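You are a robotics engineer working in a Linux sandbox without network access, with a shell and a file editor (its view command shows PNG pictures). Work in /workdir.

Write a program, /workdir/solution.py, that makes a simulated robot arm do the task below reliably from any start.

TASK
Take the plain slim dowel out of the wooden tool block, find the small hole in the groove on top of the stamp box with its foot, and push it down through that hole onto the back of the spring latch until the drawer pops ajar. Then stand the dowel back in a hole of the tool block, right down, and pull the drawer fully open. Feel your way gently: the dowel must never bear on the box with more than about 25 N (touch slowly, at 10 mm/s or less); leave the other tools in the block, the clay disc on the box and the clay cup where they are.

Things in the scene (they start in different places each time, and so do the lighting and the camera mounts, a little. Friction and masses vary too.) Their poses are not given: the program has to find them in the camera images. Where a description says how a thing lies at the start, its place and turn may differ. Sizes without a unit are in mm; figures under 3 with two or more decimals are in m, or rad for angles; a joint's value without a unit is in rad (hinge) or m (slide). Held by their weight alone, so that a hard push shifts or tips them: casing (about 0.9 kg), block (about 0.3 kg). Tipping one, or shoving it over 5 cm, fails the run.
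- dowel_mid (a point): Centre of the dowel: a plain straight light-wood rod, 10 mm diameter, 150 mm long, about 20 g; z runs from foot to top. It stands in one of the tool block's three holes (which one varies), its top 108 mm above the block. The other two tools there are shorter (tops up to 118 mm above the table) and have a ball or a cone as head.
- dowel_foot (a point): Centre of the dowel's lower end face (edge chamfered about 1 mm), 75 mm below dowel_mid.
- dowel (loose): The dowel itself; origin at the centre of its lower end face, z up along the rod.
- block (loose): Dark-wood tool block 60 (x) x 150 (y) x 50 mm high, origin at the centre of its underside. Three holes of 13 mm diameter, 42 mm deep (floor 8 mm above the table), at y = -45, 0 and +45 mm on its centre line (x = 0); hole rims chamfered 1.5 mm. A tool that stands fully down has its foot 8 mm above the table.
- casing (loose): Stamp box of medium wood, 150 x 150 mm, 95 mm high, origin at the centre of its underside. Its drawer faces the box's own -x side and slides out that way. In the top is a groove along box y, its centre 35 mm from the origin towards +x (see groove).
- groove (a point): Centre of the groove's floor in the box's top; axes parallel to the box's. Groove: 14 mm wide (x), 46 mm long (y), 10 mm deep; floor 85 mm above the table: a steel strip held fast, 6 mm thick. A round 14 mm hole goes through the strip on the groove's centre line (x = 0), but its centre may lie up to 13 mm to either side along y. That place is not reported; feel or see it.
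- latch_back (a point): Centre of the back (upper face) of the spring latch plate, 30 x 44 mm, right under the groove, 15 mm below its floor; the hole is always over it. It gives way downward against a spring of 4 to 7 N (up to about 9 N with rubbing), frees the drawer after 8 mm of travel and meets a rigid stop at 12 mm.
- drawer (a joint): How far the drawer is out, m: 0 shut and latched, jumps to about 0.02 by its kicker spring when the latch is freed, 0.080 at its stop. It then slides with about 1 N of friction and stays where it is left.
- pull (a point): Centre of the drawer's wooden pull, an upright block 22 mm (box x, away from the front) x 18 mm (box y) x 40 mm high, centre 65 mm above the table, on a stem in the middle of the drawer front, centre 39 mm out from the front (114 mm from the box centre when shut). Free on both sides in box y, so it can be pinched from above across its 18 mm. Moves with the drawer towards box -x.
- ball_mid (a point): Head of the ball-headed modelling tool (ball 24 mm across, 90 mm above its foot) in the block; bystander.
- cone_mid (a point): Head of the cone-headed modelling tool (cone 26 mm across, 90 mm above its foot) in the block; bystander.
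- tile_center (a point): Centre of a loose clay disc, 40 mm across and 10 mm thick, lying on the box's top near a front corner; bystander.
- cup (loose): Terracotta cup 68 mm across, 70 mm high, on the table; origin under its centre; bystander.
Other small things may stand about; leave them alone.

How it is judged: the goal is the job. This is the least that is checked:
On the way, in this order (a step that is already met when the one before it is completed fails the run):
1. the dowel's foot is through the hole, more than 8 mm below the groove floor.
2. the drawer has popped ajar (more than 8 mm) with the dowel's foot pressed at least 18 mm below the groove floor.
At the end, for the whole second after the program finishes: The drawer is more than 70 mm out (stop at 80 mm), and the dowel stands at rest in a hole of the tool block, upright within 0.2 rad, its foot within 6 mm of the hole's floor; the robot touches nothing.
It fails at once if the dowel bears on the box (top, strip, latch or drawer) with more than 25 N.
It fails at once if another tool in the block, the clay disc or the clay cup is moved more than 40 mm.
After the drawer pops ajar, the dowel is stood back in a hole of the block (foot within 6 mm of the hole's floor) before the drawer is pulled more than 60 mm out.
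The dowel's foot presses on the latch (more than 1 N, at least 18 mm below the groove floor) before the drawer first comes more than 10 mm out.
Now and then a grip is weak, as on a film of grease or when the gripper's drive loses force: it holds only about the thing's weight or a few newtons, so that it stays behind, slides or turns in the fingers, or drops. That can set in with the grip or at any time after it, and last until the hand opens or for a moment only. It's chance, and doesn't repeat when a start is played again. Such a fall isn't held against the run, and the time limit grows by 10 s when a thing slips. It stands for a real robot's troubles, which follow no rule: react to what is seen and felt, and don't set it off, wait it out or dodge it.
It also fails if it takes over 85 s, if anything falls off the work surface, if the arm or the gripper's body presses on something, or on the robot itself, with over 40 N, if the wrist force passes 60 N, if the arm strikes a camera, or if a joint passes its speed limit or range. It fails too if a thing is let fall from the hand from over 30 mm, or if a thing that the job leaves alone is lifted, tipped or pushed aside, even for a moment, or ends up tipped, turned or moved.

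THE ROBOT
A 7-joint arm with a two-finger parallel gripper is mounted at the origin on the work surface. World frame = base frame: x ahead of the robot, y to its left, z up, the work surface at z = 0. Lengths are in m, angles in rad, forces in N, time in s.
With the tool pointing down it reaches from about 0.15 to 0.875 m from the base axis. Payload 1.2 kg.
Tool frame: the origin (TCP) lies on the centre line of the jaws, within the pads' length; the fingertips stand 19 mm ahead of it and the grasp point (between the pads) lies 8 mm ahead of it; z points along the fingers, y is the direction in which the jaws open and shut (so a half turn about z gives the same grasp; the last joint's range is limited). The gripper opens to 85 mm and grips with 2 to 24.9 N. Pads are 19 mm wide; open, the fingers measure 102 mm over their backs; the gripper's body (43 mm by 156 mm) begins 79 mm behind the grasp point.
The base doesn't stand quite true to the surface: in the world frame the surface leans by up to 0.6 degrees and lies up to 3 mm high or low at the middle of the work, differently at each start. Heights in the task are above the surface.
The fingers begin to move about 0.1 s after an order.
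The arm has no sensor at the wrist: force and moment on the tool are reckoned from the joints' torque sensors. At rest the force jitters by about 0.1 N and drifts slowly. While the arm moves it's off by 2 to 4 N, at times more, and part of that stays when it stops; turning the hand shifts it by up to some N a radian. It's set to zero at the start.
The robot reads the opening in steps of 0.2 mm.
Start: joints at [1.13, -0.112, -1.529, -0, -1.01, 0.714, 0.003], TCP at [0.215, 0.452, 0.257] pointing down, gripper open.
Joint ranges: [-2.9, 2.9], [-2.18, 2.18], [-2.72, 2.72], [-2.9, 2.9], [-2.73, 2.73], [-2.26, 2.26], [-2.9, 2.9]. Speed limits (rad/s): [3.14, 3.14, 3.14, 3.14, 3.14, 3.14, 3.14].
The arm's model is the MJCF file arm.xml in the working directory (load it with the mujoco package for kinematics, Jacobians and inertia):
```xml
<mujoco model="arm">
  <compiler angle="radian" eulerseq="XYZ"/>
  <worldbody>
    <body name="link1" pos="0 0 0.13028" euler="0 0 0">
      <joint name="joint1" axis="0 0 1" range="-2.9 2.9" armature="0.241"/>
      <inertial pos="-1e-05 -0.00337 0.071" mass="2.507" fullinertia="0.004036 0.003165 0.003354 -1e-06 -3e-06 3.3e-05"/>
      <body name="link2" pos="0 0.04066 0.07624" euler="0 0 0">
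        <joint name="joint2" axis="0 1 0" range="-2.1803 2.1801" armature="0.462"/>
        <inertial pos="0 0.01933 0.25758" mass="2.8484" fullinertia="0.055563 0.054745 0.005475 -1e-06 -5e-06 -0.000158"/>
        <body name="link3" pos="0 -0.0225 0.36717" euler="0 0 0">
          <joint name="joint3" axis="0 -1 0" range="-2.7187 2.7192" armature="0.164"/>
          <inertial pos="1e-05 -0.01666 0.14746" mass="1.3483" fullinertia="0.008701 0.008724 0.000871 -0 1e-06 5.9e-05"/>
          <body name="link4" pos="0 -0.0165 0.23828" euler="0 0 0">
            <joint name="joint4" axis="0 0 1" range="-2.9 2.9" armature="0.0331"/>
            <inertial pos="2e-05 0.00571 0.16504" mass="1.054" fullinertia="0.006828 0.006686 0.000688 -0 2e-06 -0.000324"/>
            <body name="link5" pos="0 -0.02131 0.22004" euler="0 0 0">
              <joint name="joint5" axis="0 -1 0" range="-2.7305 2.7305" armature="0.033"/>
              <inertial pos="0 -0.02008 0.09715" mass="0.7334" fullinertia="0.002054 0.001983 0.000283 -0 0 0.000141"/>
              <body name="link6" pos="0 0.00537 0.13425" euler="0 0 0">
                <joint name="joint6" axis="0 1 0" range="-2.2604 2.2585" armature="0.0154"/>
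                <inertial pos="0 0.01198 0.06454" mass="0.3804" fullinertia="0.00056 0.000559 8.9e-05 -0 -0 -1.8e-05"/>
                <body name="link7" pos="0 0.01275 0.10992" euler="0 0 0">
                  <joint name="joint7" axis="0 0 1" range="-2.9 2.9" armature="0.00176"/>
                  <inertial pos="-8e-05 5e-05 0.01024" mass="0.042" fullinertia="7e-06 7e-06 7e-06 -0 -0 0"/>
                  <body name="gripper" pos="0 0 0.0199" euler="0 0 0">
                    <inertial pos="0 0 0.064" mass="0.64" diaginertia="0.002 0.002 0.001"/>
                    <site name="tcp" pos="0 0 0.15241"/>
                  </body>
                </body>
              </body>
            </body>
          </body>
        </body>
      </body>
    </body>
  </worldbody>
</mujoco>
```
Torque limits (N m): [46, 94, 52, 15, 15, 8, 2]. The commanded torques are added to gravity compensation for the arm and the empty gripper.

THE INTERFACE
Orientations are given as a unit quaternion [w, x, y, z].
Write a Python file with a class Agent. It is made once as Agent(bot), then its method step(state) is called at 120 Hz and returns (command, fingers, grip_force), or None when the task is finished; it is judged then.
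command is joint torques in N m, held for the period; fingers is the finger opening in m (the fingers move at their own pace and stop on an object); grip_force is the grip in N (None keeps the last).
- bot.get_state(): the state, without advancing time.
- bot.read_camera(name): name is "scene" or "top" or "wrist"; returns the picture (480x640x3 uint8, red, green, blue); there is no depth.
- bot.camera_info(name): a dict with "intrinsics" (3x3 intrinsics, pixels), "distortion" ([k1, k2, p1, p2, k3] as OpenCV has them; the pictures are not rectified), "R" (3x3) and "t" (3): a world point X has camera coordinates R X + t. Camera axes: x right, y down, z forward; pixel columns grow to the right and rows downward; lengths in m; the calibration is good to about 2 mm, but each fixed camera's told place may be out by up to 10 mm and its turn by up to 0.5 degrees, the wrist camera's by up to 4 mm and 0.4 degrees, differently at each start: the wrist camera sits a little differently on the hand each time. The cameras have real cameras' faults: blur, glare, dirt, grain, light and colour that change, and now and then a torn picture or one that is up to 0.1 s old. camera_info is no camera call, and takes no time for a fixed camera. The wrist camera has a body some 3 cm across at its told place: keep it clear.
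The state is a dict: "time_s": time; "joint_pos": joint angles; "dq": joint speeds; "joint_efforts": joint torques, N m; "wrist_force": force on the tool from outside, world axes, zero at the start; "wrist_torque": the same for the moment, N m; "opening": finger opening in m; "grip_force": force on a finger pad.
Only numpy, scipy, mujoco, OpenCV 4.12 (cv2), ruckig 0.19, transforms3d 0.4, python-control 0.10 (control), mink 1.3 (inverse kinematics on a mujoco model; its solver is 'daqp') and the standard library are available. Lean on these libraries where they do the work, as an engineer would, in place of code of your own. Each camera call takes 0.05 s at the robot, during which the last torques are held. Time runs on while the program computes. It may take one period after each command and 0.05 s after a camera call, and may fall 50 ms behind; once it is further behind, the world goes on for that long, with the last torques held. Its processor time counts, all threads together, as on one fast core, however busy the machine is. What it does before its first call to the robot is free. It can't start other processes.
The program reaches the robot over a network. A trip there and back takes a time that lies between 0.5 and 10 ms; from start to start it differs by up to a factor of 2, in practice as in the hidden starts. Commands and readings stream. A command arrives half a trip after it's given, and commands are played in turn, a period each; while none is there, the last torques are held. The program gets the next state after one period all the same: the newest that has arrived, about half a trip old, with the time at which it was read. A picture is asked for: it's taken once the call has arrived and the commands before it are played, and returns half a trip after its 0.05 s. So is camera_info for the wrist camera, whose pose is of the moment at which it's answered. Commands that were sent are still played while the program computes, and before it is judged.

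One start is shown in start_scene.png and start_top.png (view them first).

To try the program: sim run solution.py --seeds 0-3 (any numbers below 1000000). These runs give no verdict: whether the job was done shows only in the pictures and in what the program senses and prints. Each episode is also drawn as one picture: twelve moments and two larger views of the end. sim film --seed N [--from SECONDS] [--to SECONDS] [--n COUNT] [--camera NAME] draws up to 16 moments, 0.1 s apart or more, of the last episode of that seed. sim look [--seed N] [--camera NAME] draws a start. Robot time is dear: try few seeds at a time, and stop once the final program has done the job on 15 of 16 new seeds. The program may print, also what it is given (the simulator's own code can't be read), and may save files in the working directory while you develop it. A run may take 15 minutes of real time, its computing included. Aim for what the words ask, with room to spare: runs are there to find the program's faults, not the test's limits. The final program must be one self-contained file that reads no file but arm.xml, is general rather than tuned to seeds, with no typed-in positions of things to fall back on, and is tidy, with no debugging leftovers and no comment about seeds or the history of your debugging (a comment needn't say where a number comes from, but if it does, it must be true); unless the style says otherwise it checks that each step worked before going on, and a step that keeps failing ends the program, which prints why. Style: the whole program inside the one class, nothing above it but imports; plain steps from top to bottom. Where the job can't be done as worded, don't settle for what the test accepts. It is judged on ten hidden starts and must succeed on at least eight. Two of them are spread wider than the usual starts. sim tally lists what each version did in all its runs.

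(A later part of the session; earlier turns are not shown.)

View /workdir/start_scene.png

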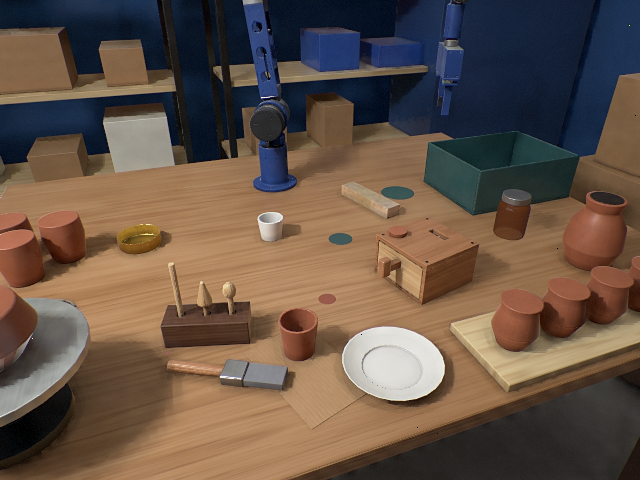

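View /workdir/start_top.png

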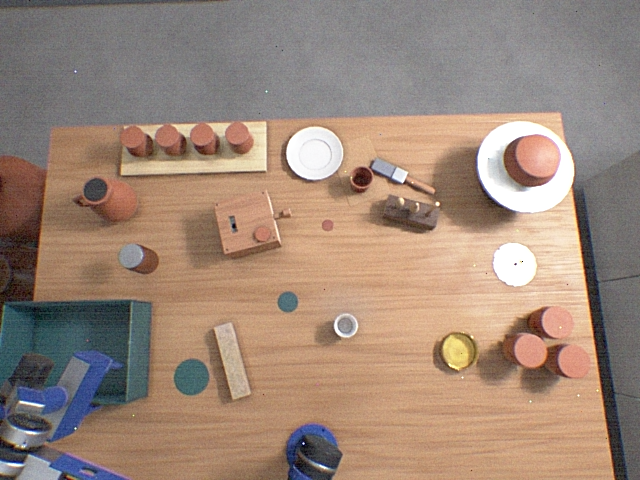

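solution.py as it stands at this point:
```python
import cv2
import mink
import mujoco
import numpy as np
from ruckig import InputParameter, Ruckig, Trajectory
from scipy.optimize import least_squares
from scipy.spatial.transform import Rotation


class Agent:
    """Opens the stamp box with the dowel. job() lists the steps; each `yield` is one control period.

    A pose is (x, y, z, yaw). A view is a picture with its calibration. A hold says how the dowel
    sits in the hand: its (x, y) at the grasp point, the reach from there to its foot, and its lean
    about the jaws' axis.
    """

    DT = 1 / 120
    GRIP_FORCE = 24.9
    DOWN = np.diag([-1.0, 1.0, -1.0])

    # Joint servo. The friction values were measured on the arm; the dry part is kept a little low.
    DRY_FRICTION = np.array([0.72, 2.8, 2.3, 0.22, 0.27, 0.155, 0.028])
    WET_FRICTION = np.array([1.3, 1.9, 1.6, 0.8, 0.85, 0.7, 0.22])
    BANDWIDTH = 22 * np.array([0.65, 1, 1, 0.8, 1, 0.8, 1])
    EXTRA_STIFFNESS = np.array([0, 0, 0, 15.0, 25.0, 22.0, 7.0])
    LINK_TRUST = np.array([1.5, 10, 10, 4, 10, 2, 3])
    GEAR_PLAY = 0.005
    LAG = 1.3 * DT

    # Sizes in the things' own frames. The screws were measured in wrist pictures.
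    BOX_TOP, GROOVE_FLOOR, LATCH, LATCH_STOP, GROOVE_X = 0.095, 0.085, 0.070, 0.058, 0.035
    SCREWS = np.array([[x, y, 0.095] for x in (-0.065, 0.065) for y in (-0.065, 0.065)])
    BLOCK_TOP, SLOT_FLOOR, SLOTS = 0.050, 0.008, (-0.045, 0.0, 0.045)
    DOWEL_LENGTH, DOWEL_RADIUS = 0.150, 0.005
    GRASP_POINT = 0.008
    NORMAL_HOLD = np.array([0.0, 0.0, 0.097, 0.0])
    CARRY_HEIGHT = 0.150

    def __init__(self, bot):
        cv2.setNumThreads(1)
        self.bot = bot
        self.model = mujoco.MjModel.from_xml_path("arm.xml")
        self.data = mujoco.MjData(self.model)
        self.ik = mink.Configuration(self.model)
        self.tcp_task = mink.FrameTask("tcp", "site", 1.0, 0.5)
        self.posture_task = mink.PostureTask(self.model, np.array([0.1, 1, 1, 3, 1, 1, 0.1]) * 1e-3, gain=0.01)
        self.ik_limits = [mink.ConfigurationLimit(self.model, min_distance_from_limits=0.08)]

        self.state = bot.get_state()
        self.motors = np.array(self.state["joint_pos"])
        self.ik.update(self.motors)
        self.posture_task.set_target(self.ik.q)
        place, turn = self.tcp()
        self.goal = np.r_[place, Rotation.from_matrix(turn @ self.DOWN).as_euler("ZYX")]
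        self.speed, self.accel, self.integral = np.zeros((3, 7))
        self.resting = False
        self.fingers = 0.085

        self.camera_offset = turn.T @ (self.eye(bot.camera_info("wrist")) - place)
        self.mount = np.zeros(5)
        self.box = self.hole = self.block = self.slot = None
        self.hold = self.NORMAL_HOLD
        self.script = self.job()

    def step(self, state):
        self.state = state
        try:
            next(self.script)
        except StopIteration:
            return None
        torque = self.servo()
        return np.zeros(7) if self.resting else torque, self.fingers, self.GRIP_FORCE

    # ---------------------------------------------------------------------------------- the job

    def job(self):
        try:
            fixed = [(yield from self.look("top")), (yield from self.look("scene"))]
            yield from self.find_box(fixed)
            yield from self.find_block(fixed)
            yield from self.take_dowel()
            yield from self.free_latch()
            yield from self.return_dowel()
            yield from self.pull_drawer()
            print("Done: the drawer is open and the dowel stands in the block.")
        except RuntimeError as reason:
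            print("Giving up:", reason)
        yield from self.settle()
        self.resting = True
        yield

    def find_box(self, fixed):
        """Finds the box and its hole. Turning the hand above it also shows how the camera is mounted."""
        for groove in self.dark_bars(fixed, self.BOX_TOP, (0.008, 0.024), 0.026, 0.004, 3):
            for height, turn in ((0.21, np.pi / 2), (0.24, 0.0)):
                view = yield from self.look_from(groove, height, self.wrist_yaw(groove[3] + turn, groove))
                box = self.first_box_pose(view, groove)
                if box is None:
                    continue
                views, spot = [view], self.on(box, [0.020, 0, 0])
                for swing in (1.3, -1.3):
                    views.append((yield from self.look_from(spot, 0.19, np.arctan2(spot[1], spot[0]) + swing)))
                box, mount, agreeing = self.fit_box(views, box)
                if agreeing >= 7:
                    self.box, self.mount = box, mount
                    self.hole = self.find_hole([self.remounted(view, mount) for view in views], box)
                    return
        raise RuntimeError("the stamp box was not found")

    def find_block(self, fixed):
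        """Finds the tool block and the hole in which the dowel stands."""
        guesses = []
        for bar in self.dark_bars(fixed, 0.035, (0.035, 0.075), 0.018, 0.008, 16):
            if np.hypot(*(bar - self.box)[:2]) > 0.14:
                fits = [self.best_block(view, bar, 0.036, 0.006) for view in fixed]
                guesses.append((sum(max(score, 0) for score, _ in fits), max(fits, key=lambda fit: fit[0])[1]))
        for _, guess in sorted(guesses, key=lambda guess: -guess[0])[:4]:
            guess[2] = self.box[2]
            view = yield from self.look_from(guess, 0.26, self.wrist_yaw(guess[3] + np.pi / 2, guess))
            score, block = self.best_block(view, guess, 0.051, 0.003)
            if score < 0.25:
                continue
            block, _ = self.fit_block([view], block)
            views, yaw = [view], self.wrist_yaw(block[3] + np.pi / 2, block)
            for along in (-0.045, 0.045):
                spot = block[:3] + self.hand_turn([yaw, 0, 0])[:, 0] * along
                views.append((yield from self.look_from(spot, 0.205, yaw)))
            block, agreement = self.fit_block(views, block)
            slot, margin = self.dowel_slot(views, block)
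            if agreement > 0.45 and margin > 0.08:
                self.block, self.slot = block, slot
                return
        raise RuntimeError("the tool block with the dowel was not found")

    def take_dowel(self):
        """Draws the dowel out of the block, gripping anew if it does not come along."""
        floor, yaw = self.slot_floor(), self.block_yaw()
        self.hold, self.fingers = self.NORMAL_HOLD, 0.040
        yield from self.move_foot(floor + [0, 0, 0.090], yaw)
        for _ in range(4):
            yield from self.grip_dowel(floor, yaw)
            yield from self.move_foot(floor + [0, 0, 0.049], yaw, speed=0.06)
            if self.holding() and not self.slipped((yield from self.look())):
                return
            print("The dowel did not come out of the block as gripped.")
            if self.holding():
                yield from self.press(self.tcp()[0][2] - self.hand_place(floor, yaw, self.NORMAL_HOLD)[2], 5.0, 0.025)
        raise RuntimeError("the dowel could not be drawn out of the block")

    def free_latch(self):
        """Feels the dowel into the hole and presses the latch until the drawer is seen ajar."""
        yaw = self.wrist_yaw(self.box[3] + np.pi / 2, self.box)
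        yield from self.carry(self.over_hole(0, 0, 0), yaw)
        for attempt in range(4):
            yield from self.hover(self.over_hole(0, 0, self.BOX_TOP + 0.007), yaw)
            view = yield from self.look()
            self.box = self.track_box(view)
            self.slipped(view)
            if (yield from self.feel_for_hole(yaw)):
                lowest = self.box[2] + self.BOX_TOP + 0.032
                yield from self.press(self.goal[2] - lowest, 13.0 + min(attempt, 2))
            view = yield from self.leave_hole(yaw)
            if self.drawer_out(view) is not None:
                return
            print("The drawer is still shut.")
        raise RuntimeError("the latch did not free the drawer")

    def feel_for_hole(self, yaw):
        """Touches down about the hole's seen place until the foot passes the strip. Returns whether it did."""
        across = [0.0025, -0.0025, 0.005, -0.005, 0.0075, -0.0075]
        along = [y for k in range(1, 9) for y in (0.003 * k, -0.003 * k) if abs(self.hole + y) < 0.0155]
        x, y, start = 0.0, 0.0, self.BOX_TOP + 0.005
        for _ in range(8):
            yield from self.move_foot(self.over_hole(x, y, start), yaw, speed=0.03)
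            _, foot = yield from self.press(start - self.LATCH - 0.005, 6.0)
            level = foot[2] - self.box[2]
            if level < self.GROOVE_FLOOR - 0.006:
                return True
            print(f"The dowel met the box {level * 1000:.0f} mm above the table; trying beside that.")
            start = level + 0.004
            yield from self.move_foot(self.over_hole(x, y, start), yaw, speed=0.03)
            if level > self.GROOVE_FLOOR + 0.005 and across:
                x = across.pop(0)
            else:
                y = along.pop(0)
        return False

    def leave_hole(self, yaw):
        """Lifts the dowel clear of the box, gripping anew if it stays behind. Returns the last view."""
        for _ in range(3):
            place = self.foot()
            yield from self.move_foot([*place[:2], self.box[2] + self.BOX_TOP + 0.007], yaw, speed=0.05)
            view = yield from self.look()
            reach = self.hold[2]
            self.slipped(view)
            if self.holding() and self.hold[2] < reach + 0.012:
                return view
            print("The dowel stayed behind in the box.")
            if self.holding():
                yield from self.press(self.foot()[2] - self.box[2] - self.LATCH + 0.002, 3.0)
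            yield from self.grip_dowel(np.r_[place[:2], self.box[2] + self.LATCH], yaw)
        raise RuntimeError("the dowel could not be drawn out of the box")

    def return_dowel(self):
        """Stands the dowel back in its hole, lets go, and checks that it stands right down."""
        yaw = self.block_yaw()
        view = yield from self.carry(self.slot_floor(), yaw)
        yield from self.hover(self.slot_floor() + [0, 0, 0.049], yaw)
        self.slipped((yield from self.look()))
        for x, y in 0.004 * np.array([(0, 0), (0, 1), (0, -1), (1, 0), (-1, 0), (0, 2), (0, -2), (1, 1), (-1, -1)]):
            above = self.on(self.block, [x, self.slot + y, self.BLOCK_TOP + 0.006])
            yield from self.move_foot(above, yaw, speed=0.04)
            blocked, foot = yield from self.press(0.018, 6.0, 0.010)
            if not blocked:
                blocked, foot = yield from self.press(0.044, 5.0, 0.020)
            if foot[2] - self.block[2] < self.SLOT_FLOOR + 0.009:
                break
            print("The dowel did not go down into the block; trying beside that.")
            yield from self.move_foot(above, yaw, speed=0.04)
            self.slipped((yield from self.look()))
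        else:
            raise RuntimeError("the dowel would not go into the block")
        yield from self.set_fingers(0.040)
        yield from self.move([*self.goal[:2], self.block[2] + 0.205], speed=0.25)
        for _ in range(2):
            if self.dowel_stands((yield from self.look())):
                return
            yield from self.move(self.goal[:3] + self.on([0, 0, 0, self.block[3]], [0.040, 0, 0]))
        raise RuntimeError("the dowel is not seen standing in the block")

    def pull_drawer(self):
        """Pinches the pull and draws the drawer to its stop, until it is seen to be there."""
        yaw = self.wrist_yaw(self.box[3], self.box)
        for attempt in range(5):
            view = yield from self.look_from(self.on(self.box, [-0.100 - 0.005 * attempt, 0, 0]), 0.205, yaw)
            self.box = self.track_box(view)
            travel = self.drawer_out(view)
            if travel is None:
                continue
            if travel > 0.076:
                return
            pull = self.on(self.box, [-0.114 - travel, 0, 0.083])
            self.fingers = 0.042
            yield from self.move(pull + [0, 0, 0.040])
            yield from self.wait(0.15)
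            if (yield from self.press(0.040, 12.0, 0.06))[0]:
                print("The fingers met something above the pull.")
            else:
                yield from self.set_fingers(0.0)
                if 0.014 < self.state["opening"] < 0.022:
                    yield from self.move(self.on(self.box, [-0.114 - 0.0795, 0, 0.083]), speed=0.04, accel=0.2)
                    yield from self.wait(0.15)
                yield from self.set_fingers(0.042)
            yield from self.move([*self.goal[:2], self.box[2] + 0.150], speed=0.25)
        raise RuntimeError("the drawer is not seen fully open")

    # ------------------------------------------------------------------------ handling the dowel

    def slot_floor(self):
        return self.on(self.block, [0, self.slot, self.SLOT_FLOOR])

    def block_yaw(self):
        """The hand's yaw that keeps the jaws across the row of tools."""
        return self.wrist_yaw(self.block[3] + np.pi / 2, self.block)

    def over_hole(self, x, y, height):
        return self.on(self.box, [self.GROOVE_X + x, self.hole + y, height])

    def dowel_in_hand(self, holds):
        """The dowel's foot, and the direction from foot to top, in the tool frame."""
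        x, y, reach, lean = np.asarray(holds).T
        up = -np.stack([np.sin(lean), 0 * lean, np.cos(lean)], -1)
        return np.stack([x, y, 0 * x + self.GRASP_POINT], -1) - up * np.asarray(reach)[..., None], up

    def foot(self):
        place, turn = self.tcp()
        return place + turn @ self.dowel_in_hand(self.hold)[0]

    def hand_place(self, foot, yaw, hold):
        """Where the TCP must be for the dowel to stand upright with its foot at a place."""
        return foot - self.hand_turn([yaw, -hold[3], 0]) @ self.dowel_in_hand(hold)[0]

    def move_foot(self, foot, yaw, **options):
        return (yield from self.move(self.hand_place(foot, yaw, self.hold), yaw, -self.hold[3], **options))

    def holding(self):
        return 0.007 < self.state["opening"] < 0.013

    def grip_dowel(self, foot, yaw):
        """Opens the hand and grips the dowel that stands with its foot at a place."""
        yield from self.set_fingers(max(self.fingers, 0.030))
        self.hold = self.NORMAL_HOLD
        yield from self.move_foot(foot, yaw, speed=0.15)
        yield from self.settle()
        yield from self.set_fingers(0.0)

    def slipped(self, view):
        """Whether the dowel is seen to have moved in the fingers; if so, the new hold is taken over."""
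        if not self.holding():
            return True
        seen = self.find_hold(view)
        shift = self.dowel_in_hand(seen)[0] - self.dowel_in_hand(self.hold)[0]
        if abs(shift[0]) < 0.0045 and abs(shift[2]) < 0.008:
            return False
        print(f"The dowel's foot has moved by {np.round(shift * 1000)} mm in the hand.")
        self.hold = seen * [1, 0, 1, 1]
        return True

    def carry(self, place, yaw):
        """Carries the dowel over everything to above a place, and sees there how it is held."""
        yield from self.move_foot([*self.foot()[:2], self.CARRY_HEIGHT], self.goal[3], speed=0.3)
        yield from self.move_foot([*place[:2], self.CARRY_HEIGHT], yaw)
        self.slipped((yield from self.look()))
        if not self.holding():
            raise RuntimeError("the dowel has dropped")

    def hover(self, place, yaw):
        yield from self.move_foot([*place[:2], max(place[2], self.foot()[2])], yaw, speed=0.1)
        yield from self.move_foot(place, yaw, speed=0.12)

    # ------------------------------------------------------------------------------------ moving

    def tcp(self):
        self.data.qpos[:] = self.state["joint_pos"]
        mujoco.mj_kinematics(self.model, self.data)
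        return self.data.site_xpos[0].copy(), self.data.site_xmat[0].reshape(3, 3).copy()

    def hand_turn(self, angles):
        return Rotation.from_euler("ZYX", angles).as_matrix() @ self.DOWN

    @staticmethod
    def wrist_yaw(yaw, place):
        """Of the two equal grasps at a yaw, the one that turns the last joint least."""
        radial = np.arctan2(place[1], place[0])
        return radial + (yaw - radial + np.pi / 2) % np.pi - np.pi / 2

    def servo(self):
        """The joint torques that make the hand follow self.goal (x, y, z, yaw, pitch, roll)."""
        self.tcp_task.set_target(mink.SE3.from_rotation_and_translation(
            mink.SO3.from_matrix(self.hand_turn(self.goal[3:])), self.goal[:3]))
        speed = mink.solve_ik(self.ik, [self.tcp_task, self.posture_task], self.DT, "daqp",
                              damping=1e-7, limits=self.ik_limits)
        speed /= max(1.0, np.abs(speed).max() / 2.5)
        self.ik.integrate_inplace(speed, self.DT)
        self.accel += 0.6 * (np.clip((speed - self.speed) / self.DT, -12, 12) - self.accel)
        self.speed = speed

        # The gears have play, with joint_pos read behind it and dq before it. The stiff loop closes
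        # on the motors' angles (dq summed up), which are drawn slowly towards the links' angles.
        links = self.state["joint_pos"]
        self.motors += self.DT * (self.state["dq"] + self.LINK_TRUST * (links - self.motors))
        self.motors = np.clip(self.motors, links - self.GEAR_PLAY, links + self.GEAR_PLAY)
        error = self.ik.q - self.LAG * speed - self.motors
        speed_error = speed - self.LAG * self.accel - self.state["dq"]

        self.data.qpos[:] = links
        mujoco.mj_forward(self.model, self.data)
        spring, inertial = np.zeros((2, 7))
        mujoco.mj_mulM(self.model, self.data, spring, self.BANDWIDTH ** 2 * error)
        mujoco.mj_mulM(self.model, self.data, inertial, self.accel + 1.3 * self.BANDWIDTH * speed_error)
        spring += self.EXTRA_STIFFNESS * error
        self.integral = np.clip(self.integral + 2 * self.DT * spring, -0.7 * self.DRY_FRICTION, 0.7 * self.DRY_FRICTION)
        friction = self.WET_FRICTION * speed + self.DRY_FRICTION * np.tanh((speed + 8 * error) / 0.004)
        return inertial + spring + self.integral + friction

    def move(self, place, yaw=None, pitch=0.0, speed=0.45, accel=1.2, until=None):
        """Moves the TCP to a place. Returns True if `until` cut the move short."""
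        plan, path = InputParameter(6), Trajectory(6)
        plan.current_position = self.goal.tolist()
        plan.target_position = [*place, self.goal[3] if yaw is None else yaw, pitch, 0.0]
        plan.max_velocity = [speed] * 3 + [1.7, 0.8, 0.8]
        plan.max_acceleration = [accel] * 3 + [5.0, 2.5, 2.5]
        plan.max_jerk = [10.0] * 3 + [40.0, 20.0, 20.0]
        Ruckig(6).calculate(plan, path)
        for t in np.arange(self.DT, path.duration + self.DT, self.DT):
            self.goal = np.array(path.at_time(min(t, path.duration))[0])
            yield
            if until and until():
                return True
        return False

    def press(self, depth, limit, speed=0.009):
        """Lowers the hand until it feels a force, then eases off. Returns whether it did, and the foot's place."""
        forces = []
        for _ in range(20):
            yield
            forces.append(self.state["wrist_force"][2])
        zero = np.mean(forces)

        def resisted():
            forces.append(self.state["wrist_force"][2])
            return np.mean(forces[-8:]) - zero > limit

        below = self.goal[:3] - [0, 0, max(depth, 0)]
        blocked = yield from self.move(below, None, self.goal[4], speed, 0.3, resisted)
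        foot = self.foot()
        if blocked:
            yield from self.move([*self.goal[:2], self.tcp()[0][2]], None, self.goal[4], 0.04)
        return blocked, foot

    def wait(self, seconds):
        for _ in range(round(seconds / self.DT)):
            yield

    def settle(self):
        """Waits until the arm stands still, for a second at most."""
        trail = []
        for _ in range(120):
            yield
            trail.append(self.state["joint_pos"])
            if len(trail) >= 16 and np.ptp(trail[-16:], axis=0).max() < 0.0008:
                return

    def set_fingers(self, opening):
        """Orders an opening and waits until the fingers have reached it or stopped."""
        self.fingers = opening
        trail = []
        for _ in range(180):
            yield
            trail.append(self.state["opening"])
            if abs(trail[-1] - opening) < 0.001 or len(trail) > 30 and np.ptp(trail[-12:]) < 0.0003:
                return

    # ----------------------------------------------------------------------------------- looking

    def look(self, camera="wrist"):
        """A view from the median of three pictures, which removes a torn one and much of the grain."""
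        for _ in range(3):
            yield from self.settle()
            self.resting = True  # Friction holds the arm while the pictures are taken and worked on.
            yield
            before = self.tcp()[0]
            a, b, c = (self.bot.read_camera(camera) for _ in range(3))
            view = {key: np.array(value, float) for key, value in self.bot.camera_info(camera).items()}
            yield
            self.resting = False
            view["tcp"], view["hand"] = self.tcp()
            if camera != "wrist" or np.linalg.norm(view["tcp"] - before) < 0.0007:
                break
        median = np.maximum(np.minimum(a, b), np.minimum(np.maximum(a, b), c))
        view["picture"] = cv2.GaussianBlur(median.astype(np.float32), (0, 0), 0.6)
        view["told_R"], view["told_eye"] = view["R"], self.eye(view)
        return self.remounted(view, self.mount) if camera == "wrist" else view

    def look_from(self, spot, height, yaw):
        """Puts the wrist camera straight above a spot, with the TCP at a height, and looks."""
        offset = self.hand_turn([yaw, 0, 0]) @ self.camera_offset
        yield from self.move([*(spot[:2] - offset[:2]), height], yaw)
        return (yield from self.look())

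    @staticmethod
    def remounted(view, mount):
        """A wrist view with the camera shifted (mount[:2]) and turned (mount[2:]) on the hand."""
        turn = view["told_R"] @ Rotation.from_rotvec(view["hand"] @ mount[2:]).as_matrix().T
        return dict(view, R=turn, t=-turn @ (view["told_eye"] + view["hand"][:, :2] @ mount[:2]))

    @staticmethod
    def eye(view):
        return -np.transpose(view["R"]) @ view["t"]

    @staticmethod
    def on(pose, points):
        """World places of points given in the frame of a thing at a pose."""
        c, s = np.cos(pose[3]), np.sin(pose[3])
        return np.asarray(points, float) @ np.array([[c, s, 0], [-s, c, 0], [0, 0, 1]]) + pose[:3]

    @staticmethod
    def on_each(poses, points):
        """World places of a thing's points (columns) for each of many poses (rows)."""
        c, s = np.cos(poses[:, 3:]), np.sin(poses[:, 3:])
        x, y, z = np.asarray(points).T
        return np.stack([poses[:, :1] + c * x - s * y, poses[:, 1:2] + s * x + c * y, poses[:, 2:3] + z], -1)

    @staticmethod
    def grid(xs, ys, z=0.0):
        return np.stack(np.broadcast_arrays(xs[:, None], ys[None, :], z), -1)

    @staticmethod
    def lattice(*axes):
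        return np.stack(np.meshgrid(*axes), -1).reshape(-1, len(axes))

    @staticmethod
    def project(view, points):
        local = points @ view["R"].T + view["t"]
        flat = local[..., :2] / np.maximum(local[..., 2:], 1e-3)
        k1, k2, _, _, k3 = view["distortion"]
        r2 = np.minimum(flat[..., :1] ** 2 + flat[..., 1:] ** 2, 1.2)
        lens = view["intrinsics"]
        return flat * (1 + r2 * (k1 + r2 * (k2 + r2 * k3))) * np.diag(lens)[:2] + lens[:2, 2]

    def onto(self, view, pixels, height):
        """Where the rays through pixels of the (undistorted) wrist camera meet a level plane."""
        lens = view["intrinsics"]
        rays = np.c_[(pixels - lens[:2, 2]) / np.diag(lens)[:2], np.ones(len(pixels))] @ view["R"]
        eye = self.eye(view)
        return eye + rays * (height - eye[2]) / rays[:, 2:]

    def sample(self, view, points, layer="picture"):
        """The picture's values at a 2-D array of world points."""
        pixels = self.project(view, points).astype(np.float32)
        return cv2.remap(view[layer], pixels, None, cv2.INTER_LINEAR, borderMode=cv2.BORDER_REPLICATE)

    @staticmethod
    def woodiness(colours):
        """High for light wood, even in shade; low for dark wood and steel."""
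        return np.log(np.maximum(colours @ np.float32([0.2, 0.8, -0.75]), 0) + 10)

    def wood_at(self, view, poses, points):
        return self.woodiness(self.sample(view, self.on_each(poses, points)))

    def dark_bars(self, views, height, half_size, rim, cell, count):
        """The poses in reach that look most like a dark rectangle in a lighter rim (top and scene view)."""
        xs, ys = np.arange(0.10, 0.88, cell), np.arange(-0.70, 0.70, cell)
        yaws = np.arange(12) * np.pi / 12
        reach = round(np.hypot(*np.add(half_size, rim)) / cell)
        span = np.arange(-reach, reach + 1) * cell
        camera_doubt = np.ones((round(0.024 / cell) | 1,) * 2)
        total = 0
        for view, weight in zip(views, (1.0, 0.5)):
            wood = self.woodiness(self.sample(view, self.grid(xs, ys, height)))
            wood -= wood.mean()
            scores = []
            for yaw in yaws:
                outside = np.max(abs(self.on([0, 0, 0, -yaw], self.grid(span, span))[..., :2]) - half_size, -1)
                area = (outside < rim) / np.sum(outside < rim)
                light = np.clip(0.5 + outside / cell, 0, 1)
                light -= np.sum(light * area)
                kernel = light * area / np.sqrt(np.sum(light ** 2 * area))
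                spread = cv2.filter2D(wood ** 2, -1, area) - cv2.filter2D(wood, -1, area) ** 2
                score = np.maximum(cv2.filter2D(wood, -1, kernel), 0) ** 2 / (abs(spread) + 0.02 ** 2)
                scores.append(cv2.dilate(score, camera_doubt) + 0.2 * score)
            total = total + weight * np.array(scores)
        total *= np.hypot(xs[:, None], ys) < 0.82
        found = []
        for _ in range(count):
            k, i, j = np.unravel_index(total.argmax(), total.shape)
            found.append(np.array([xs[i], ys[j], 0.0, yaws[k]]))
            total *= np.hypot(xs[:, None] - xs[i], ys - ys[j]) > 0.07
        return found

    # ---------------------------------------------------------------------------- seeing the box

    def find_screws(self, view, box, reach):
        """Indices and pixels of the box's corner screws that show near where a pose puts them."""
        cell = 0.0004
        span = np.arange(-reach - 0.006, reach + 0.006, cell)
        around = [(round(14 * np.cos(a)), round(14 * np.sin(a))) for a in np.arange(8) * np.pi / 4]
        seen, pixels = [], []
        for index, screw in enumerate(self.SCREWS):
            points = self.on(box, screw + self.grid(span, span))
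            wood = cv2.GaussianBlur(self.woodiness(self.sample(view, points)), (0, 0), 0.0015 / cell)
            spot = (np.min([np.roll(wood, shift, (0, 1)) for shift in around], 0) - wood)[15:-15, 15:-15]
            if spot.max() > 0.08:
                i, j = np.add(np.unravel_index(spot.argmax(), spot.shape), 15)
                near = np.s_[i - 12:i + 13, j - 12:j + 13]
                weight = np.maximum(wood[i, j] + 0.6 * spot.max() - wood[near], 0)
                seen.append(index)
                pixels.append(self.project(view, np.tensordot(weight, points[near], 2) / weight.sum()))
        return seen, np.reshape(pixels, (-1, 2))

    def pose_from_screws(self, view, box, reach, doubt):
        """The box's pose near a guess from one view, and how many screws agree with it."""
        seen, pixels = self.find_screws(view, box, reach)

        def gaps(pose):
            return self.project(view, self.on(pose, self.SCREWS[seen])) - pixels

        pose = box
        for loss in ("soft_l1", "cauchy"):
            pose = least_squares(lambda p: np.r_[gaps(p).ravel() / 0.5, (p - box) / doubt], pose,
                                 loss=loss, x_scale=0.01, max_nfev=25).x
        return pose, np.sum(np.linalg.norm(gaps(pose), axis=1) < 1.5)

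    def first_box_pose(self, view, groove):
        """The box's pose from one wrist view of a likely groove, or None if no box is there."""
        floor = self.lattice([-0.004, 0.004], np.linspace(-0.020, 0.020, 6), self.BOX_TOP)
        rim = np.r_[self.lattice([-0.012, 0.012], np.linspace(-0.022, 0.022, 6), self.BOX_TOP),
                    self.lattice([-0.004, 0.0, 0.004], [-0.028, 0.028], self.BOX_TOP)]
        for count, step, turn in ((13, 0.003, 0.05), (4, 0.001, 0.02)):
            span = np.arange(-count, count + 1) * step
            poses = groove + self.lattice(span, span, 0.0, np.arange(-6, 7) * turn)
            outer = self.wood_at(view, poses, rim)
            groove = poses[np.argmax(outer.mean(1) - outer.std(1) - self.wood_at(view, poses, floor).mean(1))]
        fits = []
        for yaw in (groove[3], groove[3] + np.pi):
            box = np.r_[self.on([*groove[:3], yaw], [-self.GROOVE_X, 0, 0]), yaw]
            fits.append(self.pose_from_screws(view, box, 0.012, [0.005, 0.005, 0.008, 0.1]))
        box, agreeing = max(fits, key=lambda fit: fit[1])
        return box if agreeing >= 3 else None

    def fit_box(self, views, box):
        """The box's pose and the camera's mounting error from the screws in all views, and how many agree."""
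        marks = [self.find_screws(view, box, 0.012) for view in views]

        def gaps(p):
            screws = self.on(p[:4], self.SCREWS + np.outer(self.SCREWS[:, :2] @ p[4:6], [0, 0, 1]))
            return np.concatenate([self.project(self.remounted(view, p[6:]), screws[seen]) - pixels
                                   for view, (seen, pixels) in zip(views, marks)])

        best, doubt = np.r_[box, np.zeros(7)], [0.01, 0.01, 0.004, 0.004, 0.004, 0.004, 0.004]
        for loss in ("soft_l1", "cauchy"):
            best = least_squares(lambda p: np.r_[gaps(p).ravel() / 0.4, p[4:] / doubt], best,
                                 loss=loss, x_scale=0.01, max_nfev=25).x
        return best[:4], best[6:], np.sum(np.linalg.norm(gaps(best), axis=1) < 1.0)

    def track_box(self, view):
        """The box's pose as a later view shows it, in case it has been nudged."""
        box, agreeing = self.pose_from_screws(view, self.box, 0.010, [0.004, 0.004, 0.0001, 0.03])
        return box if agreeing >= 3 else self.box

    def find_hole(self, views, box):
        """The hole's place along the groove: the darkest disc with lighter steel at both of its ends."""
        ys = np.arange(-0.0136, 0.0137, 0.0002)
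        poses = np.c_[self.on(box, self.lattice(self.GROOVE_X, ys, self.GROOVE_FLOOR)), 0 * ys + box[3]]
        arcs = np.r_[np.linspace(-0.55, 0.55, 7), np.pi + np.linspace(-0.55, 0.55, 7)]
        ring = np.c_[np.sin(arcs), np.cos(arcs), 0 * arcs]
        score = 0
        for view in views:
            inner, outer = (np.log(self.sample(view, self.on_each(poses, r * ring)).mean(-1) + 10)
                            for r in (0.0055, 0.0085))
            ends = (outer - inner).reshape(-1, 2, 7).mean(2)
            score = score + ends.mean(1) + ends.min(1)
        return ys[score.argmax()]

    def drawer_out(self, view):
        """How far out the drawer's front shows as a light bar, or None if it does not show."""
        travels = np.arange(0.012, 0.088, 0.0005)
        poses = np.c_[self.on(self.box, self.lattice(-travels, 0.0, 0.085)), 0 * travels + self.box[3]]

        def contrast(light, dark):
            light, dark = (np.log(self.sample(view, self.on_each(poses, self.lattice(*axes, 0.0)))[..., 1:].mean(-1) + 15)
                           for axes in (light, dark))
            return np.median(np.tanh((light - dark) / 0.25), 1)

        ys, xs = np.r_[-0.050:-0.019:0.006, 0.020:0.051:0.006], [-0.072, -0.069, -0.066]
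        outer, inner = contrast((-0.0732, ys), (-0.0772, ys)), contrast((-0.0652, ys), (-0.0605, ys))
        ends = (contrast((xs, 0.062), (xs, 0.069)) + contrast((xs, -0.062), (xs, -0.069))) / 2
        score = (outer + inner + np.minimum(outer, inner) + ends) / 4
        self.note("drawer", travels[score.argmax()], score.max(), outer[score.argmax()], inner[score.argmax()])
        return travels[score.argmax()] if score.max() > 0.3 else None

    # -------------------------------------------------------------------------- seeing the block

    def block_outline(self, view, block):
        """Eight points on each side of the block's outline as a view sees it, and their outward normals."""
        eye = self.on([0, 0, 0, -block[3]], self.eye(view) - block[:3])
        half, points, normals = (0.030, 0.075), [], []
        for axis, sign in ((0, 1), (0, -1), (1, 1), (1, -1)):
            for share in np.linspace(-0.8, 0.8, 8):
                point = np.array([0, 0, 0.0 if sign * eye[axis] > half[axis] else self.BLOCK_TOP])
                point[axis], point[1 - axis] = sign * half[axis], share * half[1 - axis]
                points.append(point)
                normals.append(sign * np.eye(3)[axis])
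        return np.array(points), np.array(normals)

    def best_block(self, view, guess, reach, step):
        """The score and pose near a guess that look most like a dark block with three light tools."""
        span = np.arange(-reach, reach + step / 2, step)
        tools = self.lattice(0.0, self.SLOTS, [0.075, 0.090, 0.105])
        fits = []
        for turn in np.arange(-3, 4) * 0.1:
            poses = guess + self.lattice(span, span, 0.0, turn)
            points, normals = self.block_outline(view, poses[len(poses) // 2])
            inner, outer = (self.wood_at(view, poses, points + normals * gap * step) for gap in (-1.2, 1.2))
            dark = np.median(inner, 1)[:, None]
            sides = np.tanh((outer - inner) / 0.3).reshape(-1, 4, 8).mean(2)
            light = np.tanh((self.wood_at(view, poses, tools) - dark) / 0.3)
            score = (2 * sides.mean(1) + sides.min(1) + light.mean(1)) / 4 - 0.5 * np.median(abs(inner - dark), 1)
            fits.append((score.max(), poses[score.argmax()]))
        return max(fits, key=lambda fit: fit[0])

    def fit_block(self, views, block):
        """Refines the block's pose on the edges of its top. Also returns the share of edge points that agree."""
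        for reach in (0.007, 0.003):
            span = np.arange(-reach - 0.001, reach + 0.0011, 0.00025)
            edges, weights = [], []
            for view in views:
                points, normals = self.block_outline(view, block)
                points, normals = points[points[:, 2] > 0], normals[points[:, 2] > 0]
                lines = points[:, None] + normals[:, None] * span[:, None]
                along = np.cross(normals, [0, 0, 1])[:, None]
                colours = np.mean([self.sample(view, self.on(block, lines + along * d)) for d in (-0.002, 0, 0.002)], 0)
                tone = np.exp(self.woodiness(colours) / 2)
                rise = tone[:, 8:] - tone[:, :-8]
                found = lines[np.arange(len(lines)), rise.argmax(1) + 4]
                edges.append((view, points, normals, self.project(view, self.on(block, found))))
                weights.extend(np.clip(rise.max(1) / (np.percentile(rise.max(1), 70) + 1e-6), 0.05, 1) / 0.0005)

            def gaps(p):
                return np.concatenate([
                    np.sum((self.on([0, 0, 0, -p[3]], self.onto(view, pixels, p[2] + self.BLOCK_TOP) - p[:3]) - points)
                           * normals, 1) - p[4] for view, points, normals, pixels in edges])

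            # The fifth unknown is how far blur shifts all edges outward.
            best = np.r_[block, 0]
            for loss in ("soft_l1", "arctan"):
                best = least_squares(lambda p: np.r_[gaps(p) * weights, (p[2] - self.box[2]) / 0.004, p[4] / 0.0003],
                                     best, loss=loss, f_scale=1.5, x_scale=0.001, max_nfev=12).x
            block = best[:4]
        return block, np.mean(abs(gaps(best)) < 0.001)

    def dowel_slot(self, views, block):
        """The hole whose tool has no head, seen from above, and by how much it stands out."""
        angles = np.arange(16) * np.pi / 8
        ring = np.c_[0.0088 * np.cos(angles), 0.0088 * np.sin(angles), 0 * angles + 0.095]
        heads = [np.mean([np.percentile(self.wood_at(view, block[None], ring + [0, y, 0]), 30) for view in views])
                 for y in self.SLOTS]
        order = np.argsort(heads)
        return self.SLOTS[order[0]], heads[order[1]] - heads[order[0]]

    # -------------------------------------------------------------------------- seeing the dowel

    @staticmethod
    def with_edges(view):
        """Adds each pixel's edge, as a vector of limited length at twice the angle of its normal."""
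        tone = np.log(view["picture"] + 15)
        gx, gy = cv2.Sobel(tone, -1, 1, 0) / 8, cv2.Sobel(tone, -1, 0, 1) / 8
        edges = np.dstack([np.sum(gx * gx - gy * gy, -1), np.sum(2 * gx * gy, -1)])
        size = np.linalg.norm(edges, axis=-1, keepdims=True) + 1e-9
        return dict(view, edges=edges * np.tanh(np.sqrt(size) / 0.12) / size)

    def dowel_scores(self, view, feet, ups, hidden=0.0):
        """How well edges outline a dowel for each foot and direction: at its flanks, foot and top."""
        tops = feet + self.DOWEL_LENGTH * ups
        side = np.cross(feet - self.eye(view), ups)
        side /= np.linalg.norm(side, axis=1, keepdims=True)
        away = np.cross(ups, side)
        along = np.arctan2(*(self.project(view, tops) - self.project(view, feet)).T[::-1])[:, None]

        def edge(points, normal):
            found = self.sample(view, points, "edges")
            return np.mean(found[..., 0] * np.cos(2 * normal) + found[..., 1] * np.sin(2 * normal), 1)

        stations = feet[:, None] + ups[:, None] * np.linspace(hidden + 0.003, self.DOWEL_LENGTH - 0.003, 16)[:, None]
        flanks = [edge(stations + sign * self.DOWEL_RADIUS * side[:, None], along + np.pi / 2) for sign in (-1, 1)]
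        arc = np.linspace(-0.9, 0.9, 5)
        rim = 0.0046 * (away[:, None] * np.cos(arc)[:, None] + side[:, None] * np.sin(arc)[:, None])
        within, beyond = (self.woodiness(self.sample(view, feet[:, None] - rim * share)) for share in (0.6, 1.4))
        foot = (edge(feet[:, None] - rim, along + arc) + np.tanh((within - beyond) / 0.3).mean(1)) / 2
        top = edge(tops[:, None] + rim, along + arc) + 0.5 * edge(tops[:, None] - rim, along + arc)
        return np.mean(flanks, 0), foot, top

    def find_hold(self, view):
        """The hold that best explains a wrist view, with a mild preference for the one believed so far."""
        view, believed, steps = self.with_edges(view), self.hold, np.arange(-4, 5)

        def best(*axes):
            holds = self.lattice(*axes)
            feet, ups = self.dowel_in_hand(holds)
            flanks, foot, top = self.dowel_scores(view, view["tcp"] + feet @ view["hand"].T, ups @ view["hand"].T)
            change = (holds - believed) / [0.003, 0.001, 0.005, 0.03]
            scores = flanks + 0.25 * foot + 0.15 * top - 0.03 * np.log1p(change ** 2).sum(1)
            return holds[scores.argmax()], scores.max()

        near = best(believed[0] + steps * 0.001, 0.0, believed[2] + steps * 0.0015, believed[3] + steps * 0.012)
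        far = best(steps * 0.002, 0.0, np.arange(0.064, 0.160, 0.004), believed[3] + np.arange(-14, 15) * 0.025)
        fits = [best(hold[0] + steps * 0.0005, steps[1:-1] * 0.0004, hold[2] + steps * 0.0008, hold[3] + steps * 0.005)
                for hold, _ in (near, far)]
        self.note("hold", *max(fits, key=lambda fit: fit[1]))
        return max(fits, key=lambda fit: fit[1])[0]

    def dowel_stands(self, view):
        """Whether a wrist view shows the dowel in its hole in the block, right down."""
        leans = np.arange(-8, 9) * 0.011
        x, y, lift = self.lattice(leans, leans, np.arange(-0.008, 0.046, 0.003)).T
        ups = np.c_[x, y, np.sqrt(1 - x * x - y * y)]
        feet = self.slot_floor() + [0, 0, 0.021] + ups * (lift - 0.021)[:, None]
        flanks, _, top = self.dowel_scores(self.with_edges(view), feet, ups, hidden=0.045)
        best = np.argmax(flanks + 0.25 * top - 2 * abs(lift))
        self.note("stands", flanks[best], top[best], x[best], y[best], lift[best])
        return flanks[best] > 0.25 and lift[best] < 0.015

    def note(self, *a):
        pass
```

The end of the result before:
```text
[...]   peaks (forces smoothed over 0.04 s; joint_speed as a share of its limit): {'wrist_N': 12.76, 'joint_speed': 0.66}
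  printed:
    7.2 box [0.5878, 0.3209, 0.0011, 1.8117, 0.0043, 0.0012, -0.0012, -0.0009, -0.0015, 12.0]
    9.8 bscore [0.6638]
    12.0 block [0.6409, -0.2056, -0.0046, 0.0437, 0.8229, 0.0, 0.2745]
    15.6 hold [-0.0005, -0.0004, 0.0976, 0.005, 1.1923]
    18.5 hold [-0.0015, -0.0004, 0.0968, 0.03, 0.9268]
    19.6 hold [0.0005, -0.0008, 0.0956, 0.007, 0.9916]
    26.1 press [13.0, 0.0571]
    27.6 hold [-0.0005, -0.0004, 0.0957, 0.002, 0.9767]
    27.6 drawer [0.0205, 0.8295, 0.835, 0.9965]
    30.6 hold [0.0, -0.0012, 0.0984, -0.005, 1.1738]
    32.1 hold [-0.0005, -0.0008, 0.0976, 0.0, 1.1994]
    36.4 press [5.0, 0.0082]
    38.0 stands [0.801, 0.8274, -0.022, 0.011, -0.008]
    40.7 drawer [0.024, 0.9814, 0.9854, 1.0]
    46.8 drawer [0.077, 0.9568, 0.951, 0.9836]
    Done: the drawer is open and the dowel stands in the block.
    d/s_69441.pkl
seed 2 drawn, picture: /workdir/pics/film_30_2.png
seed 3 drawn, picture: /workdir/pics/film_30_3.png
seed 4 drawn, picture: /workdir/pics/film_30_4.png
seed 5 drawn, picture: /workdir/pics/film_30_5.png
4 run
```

View /workdir/pics/film_30_3.png

```bash
cd /workdir; sed -i 's/self.lattice(-travels, 0.0, 0.085)/self.lattice(-travels, 0.0, 0.081)/; s/-0.114 - 0.0795/-0.114 - 0.0805/; s/0.25 \* top - 2 \* abs(lift)/0.25 * top - 5 * abs(lift)/' solution.py; cat solution.py dev.txt > dev.py; sim run dev.py --seeds 6-13 | grep -v drawn
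```

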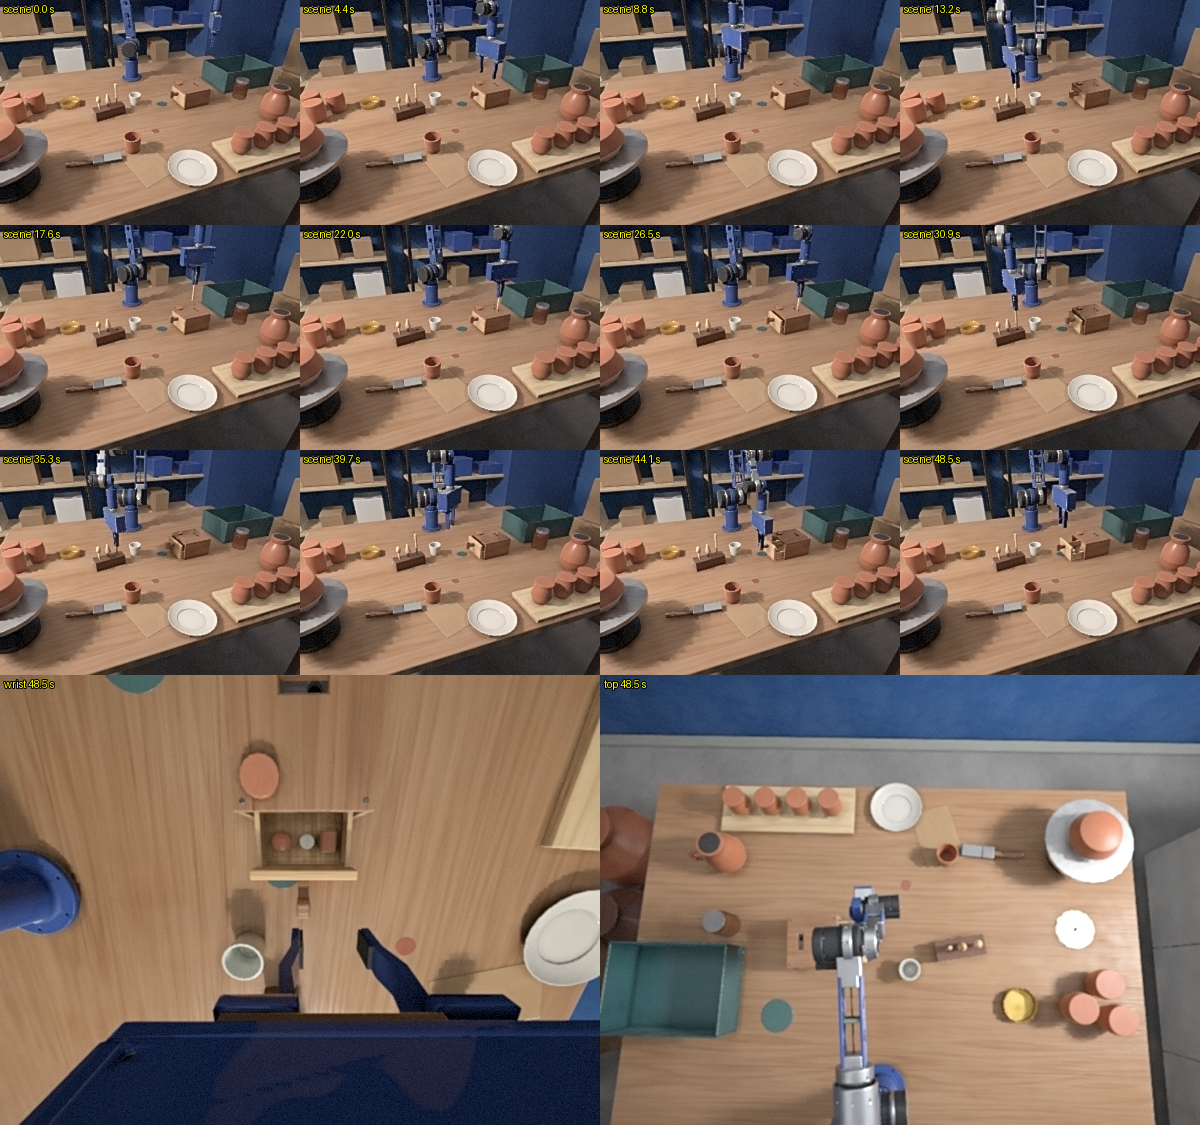

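```text
seed 6: ran (48.75 s, 1.32 s of it while the program computed)
  peaks (forces smoothed over 0.04 s; joint_speed as a share of its limit): {'wrist_N': 14.1, 'joint_speed': 0.66}
  printed:
    7.3 box [0.6005, 0.25, 0.0058, 1.4858, 0.0012, 0.0018, 0.002, -0.0009, -0.0002, 12.0]
    9.8 bscore [0.3122]
    12.5 block [0.5694, -0.187, 0.0039, 0.153, 0.5104, -0.045, 0.2374]
    16.2 hold [0.0005, -0.0004, 0.097, 0.012, 1.2252]
    19.0 hold [-0.001, 0.0, 0.0963, -0.005, 1.0161]
    20.0 hold [0.0, -0.0008, 0.0952, 0.015, 1.0255]
    26.6 press [13.0, 0.0568]
    28.0 hold [0.0, -0.0004, 0.0971, -0.005, 1.0598]
    28.0 drawer [0.0235, 0.95, 0.9454, 0.9953]
    31.2 hold [0.001, -0.0004, 0.0968, -0.005, 1.1423]
    32.6 hold [0.0005, -0.0004, 0.0971, 0.012, 1.2271]
    36.9 press [5.0, 0.0083]
    38.4 stands [0.959, 0.8776, 0.011, 0.0, 0.001]
    41.1 drawer [0.0235, 0.9802, 0.9815, 0.9999]
    47.1 drawer [0.0805, 0.932, 0.9421, 0.9621]
    Done: the drawer is open and the dowel stands in the block.
    d/s_54651.pkl
seed 7: ran (47.86 s, 1.25 s of it while the program computed)
  peaks (forces smoothed over 0.04 s; joint_speed as a share of its limit): {'wrist_N': 9.63, 'joint_speed': 0.66}
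  printed:
    7.7 box [0.5067, 0.2888, 0.005, 1.3116, 0.001, -0.001, -0.0004, -0.001, -0.0001, 12.0]
    10.5 bscore [0.6858]
    12.9 block [0.5302, -0.173, 0.001, 0.3011, 0.8542, 0.0, 0.3619]
    16.5 hold [-0.0005, -0.0004, 0.1001, 0.002, 1.1546]
    19.2 hold [-0.0015, -0.0004, 0.0979, 0.007, 1.0788]
    20.3 hold [-0.002, -0.0004, 0.0979, 0.002, 1.0658]
    26.3 press [13.0, 0.058]
    27.7 hold [-0.002, -0.0004, 0.0976, 0.005, 1.1179]
    27.7 drawer [0.0235, 0.6784, 0.6844, 0.9976]
    30.4 hold [-0.0005, -0.0004, 0.0992, 0.0, 1.1555]
    31.9 hold [-0.0005, -0.0004, 0.0993, 0.007, 1.1955]
    36.2 press [5.0, 0.0082]
    37.7 stands [0.9006, 1.0063, 0.0, -0.022, -0.002]
    40.2 drawer [0.024, 0.8952, 0.9337, 0.9995]
    46.2 drawer [0.0805, 0.7865, 0.799, 0.9911]
    Done: the drawer is open and the dowel stands in the block.
    d/s_54617.pkl
seed 8: ran (50.09 s, 1.28 s of it while the program computed)
  peaks (forces smoothed over 0.04 s; joint_speed as a share of its limit): {'wrist_N': 12.01, 'joint_speed': 0.66}
  printed:
    7.3 box [0.5485, 0.2979, 0.0006, 1.7709, 0.0001, -0.0006, -0.0014, 0.0001, 0.0, 12.0]
    9.9 bscore [0.4986]
    12.7 block [0.5145, -0.231, -0.0003, 2.8271, 0.6042, 0.0, 0.2713]
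    16.2 hold [0.0005, 0.0, 0.0955, 0.005, 1.1853]
    19.1 hold [0.001, -0.0004, 0.0971, -0.005, 0.9402]
    20.2 hold [0.001, -0.0004, 0.0968, -0.01, 1.1366]
    26.7 press [13.0, 0.0567]
    28.0 hold [0.001, -0.0004, 0.0968, -0.005, 1.1192]
    28.0 drawer [0.024, 0.9564, 0.9657, 0.9973]
    31.1 hold [0.0005, 0.0, 0.0961, -0.005, 1.103]
    32.8 hold [0.0005, 0.0, 0.0955, 0.005, 1.1826]
    37.1 press [5.0, 0.0083]
    38.5 stands [0.9107, 0.5228, 0.011, 0.0, 0.001]
    42.1 drawer [0.024, 0.9838, 0.9888, 0.9983]
    48.5 drawer [0.08, 0.9705, 0.9777, 0.9708]
    Done: the drawer is open and the dowel stands in the block.
    d/s_54647.pkl
seed 9: ran (50.54 s, 1.32 s of it while the program computed)
  peaks (forces smoothed over 0.04 s; joint_speed as a share of its limit): {'wrist_N': 11.82, 'joint_speed': 0.66}
  printed:
    7.6 box [0.6242, 0.2094, 0.0004, 1.3399, 0.0015, 0.0011, -0.0033, 0.0009, 0.0006, 11.0]
    10.5 bscore [0.5937]
    13.3 block [0.5914, -0.2446, 0.0008, 0.1767, 0.7708, -0.045, 0.3151]
    16.9 hold [0.001, -0.0008, 0.0953, -0.003, 1.0429]
    20.1 hold [0.0, -0.0008, 0.0936, 0.015, 0.6526]
    21.1 hold [0.0, -0.0008, 0.0941, 0.019, 0.8051]
    27.6 press [13.0, 0.0562]
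    28.9 hold [-0.0005, -0.0004, 0.0941, 0.019, 0.8245]
    28.9 drawer [0.023, 0.7865, 0.7858, 0.968]
    32.2 hold [0.0, -0.0004, 0.0993, 0.012, 1.0413]
    33.7 hold [0.001, -0.0012, 0.0957, -0.003, 1.0589]
    38.0 press [5.0, 0.0082]
    39.5 stands [0.8616, 0.9431, -0.011, 0.022, -0.005]
    42.3 drawer [0.024, 0.9612, 0.9837, 0.9997]
    48.9 drawer [0.079, 0.9038, 0.9292, 0.9428]
    Done: the drawer is open and the dowel stands in the block.
    d/s_54677.pkl
seed 10: ran (49.42 s, 1.24 s of it while the program computed)
  peaks (forces smoothed over 0.04 s; joint_speed as a share of its limit): {'wrist_N': 13.36, 'joint_speed': 0.67}
  printed:
    7.7 box [0.466, 0.101, 0.0011, 1.2393, -0.0009, -0.0016, 0.0043, -0.0009, -0.0007, 12.0]
    10.4 bscore [0.5228]
    13.1 block [0.4359, -0.3963, -0.0022, 2.8614, 0.6771, -0.045, 0.3597]
    16.7 hold [-0.0005, 0.0, 0.094, 0.005, 1.2205]
    19.5 hold [0.0, -0.0008, 0.0957, -0.003, 1.0677]
    20.6 hold [-0.0005, -0.0008, 0.0957, -0.008, 1.123]
    27.1 press [13.0, 0.0562]
    28.5 hold [-0.0015, -0.0004, 0.0941, -0.003, 1.1389]
    28.5 drawer [0.0235, 0.952, 0.9538, 0.9983]
    31.7 hold [-0.0005, 0.0, 0.0963, 0.007, 1.1978]
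    33.2 hold [0.0, 0.0, 0.0948, 0.0, 1.2146]
    37.5 press [5.0, 0.0083]
    38.9 stands [0.9762, 0.9496, 0.011, 0.0, 0.001]
    41.7 drawer [0.0235, 0.9835, 0.9899, 1.0]
    47.8 drawer [0.0805, 0.9765, 0.9705, 0.9919]
    Done: the drawer is open and the dowel stands in the block.
    d/s_68779.pkl
seed 11: ran (49.78 s, 1.24 s of it while the program computed)
  peaks (forces smoothed over 0.04 s; joint_speed as a share of its limit): {'wrist_N': 13.45, 'joint_speed': 0.67}
  printed:
    7.8 box [0.4667, 0.1515, -0.0049, 1.2417, -0.0019, 0.0017, -0.0019, -0.0005, -0.0001, 12.0]
    10.6 bscore [0.4774]
    13.4 block [0.5065, -0.357, -0.0034, 0.3587, 0.6667, 0.0, 0.3444]
    17.0 hold [0.0005, -0.0004, 0.0971, 0.0, 1.1989]
    20.2 hold [0.001, -0.0004, 0.0941, -0.005, 0.925]
    21.3 hold [0.0, 0.0, 0.0963, -0.005, 1.093]
    27.7 press [13.0, 0.0577]
    29.0 hold [0.001, -0.0004, 0.0979, -0.008, 1.114]
    29.0 drawer [0.024, 0.9347, 0.9314, 0.9995]
    32.2 hold [-0.001, 0.0, 0.0952, -0.005, 1.1603]
    33.7 hold [0.0005, -0.0004, 0.097, -0.005, 1.1893]
    38.0 press [5.0, 0.0084]
    39.5 stands [0.8714, 0.7806, -0.011, 0.0, -0.002]
    42.1 drawer [0.0235, 0.9705, 0.9784, 1.0]
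    48.2 drawer [0.0805, 0.9459, 0.9356, 0.9933]
    Done: the drawer is open and the dowel stands in the block.
    d/s_69363.pkl
seed 12: ran (49.58 s, 1.37 s of it while the program computed)
  peaks (forces smoothed over 0.04 s; joint_speed as a share of its limit): {'wrist_N': 12.6, 'joint_speed': 0.66}
  printed:
    8.0 box [0.5189, 0.3168, 0.002, 1.3457, 0.0025, 0.0003, 0.0013, -0.0001, -0.0015, 12.0]
    10.7 bscore [0.7397]
    13.4 block [0.478, -0.1868, 0.0038, 0.3248, 0.8438, 0.0, 0.1375]
    17.0 hold [0.002, -0.0008, 0.0986, -0.01, 0.9203]
    20.0 hold [0.0, -0.0004, 0.096, 0.04, 0.7673]
    21.1 hold [-0.001, -0.0004, 0.0963, 0.012, 0.9526]
    27.4 press [13.0, 0.0577]
    28.8 hold [0.0, -0.0008, 0.0961, 0.007, 0.9445]
    28.8 drawer [0.024, 0.6908, 0.5739, 0.9994]
    31.8 hold [0.002, -0.0008, 0.0992, -0.015, 0.927]
    33.3 hold [0.0025, -0.0012, 0.0986, -0.01, 0.8529]
    37.6 press [5.0, 0.0083]
    39.0 stands [0.6141, 0.6548, -0.033, 0.022, -0.008]
    41.9 drawer [0.025, 0.9359, 0.9606, 0.9999]
    48.0 drawer [0.079, 0.8543, 0.8125, 0.9951]
    Done: the drawer is open and the dowel stands in the block.
    d/s_69447.pkl
seed 13: ran (49.49 s, 1.28 s of it while the program computed)
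  peaks (forces smoothed over 0.04 s; joint_speed as a share of its limit): {'wrist_N': 12.8, 'joint_speed': 0.66}
  printed:
    7.1 box [0.547, 0.2122, 0.0031, 1.8346, 0.0017, 0.0026, -0.001, 0.0006, -0.0008, 12.0]
    9.8 bscore [0.5569]
    12.5 block [0.4788, -0.3019, 0.0025, 2.8711, 0.6667, 0.0, 0.3456]
    16.2 hold [0.0005, -0.0008, 0.0977, 0.005, 1.1759]
    19.1 hold [0.0015, -0.0004, 0.0984, 0.015, 0.9082]
    20.1 hold [0.0, 0.0, 0.097, 0.005, 0.9759]
    26.4 press [13.0, 0.0586]
    27.7 hold [0.0005, 0.0, 0.0977, 0.0, 0.977]
    27.7 drawer [0.0235, 0.931, 0.9202, 0.9977]
    31.0 hold [0.0, -0.0004, 0.0992, 0.0, 1.1315]
    32.5 hold [0.0, 0.0, 0.0985, 0.007, 1.1816]
    36.9 press [5.0, 0.0083]
    38.4 stands [0.9012, 1.1018, 0.0, 0.0, -0.002]
    41.5 drawer [0.024, 0.9578, 0.9651, 0.9995]
    47.9 drawer [0.08, 0.9214, 0.9256, 0.9402]
    Done: the drawer is open and the dowel stands in the block.
    d/s_69604.pkl
8 run
```

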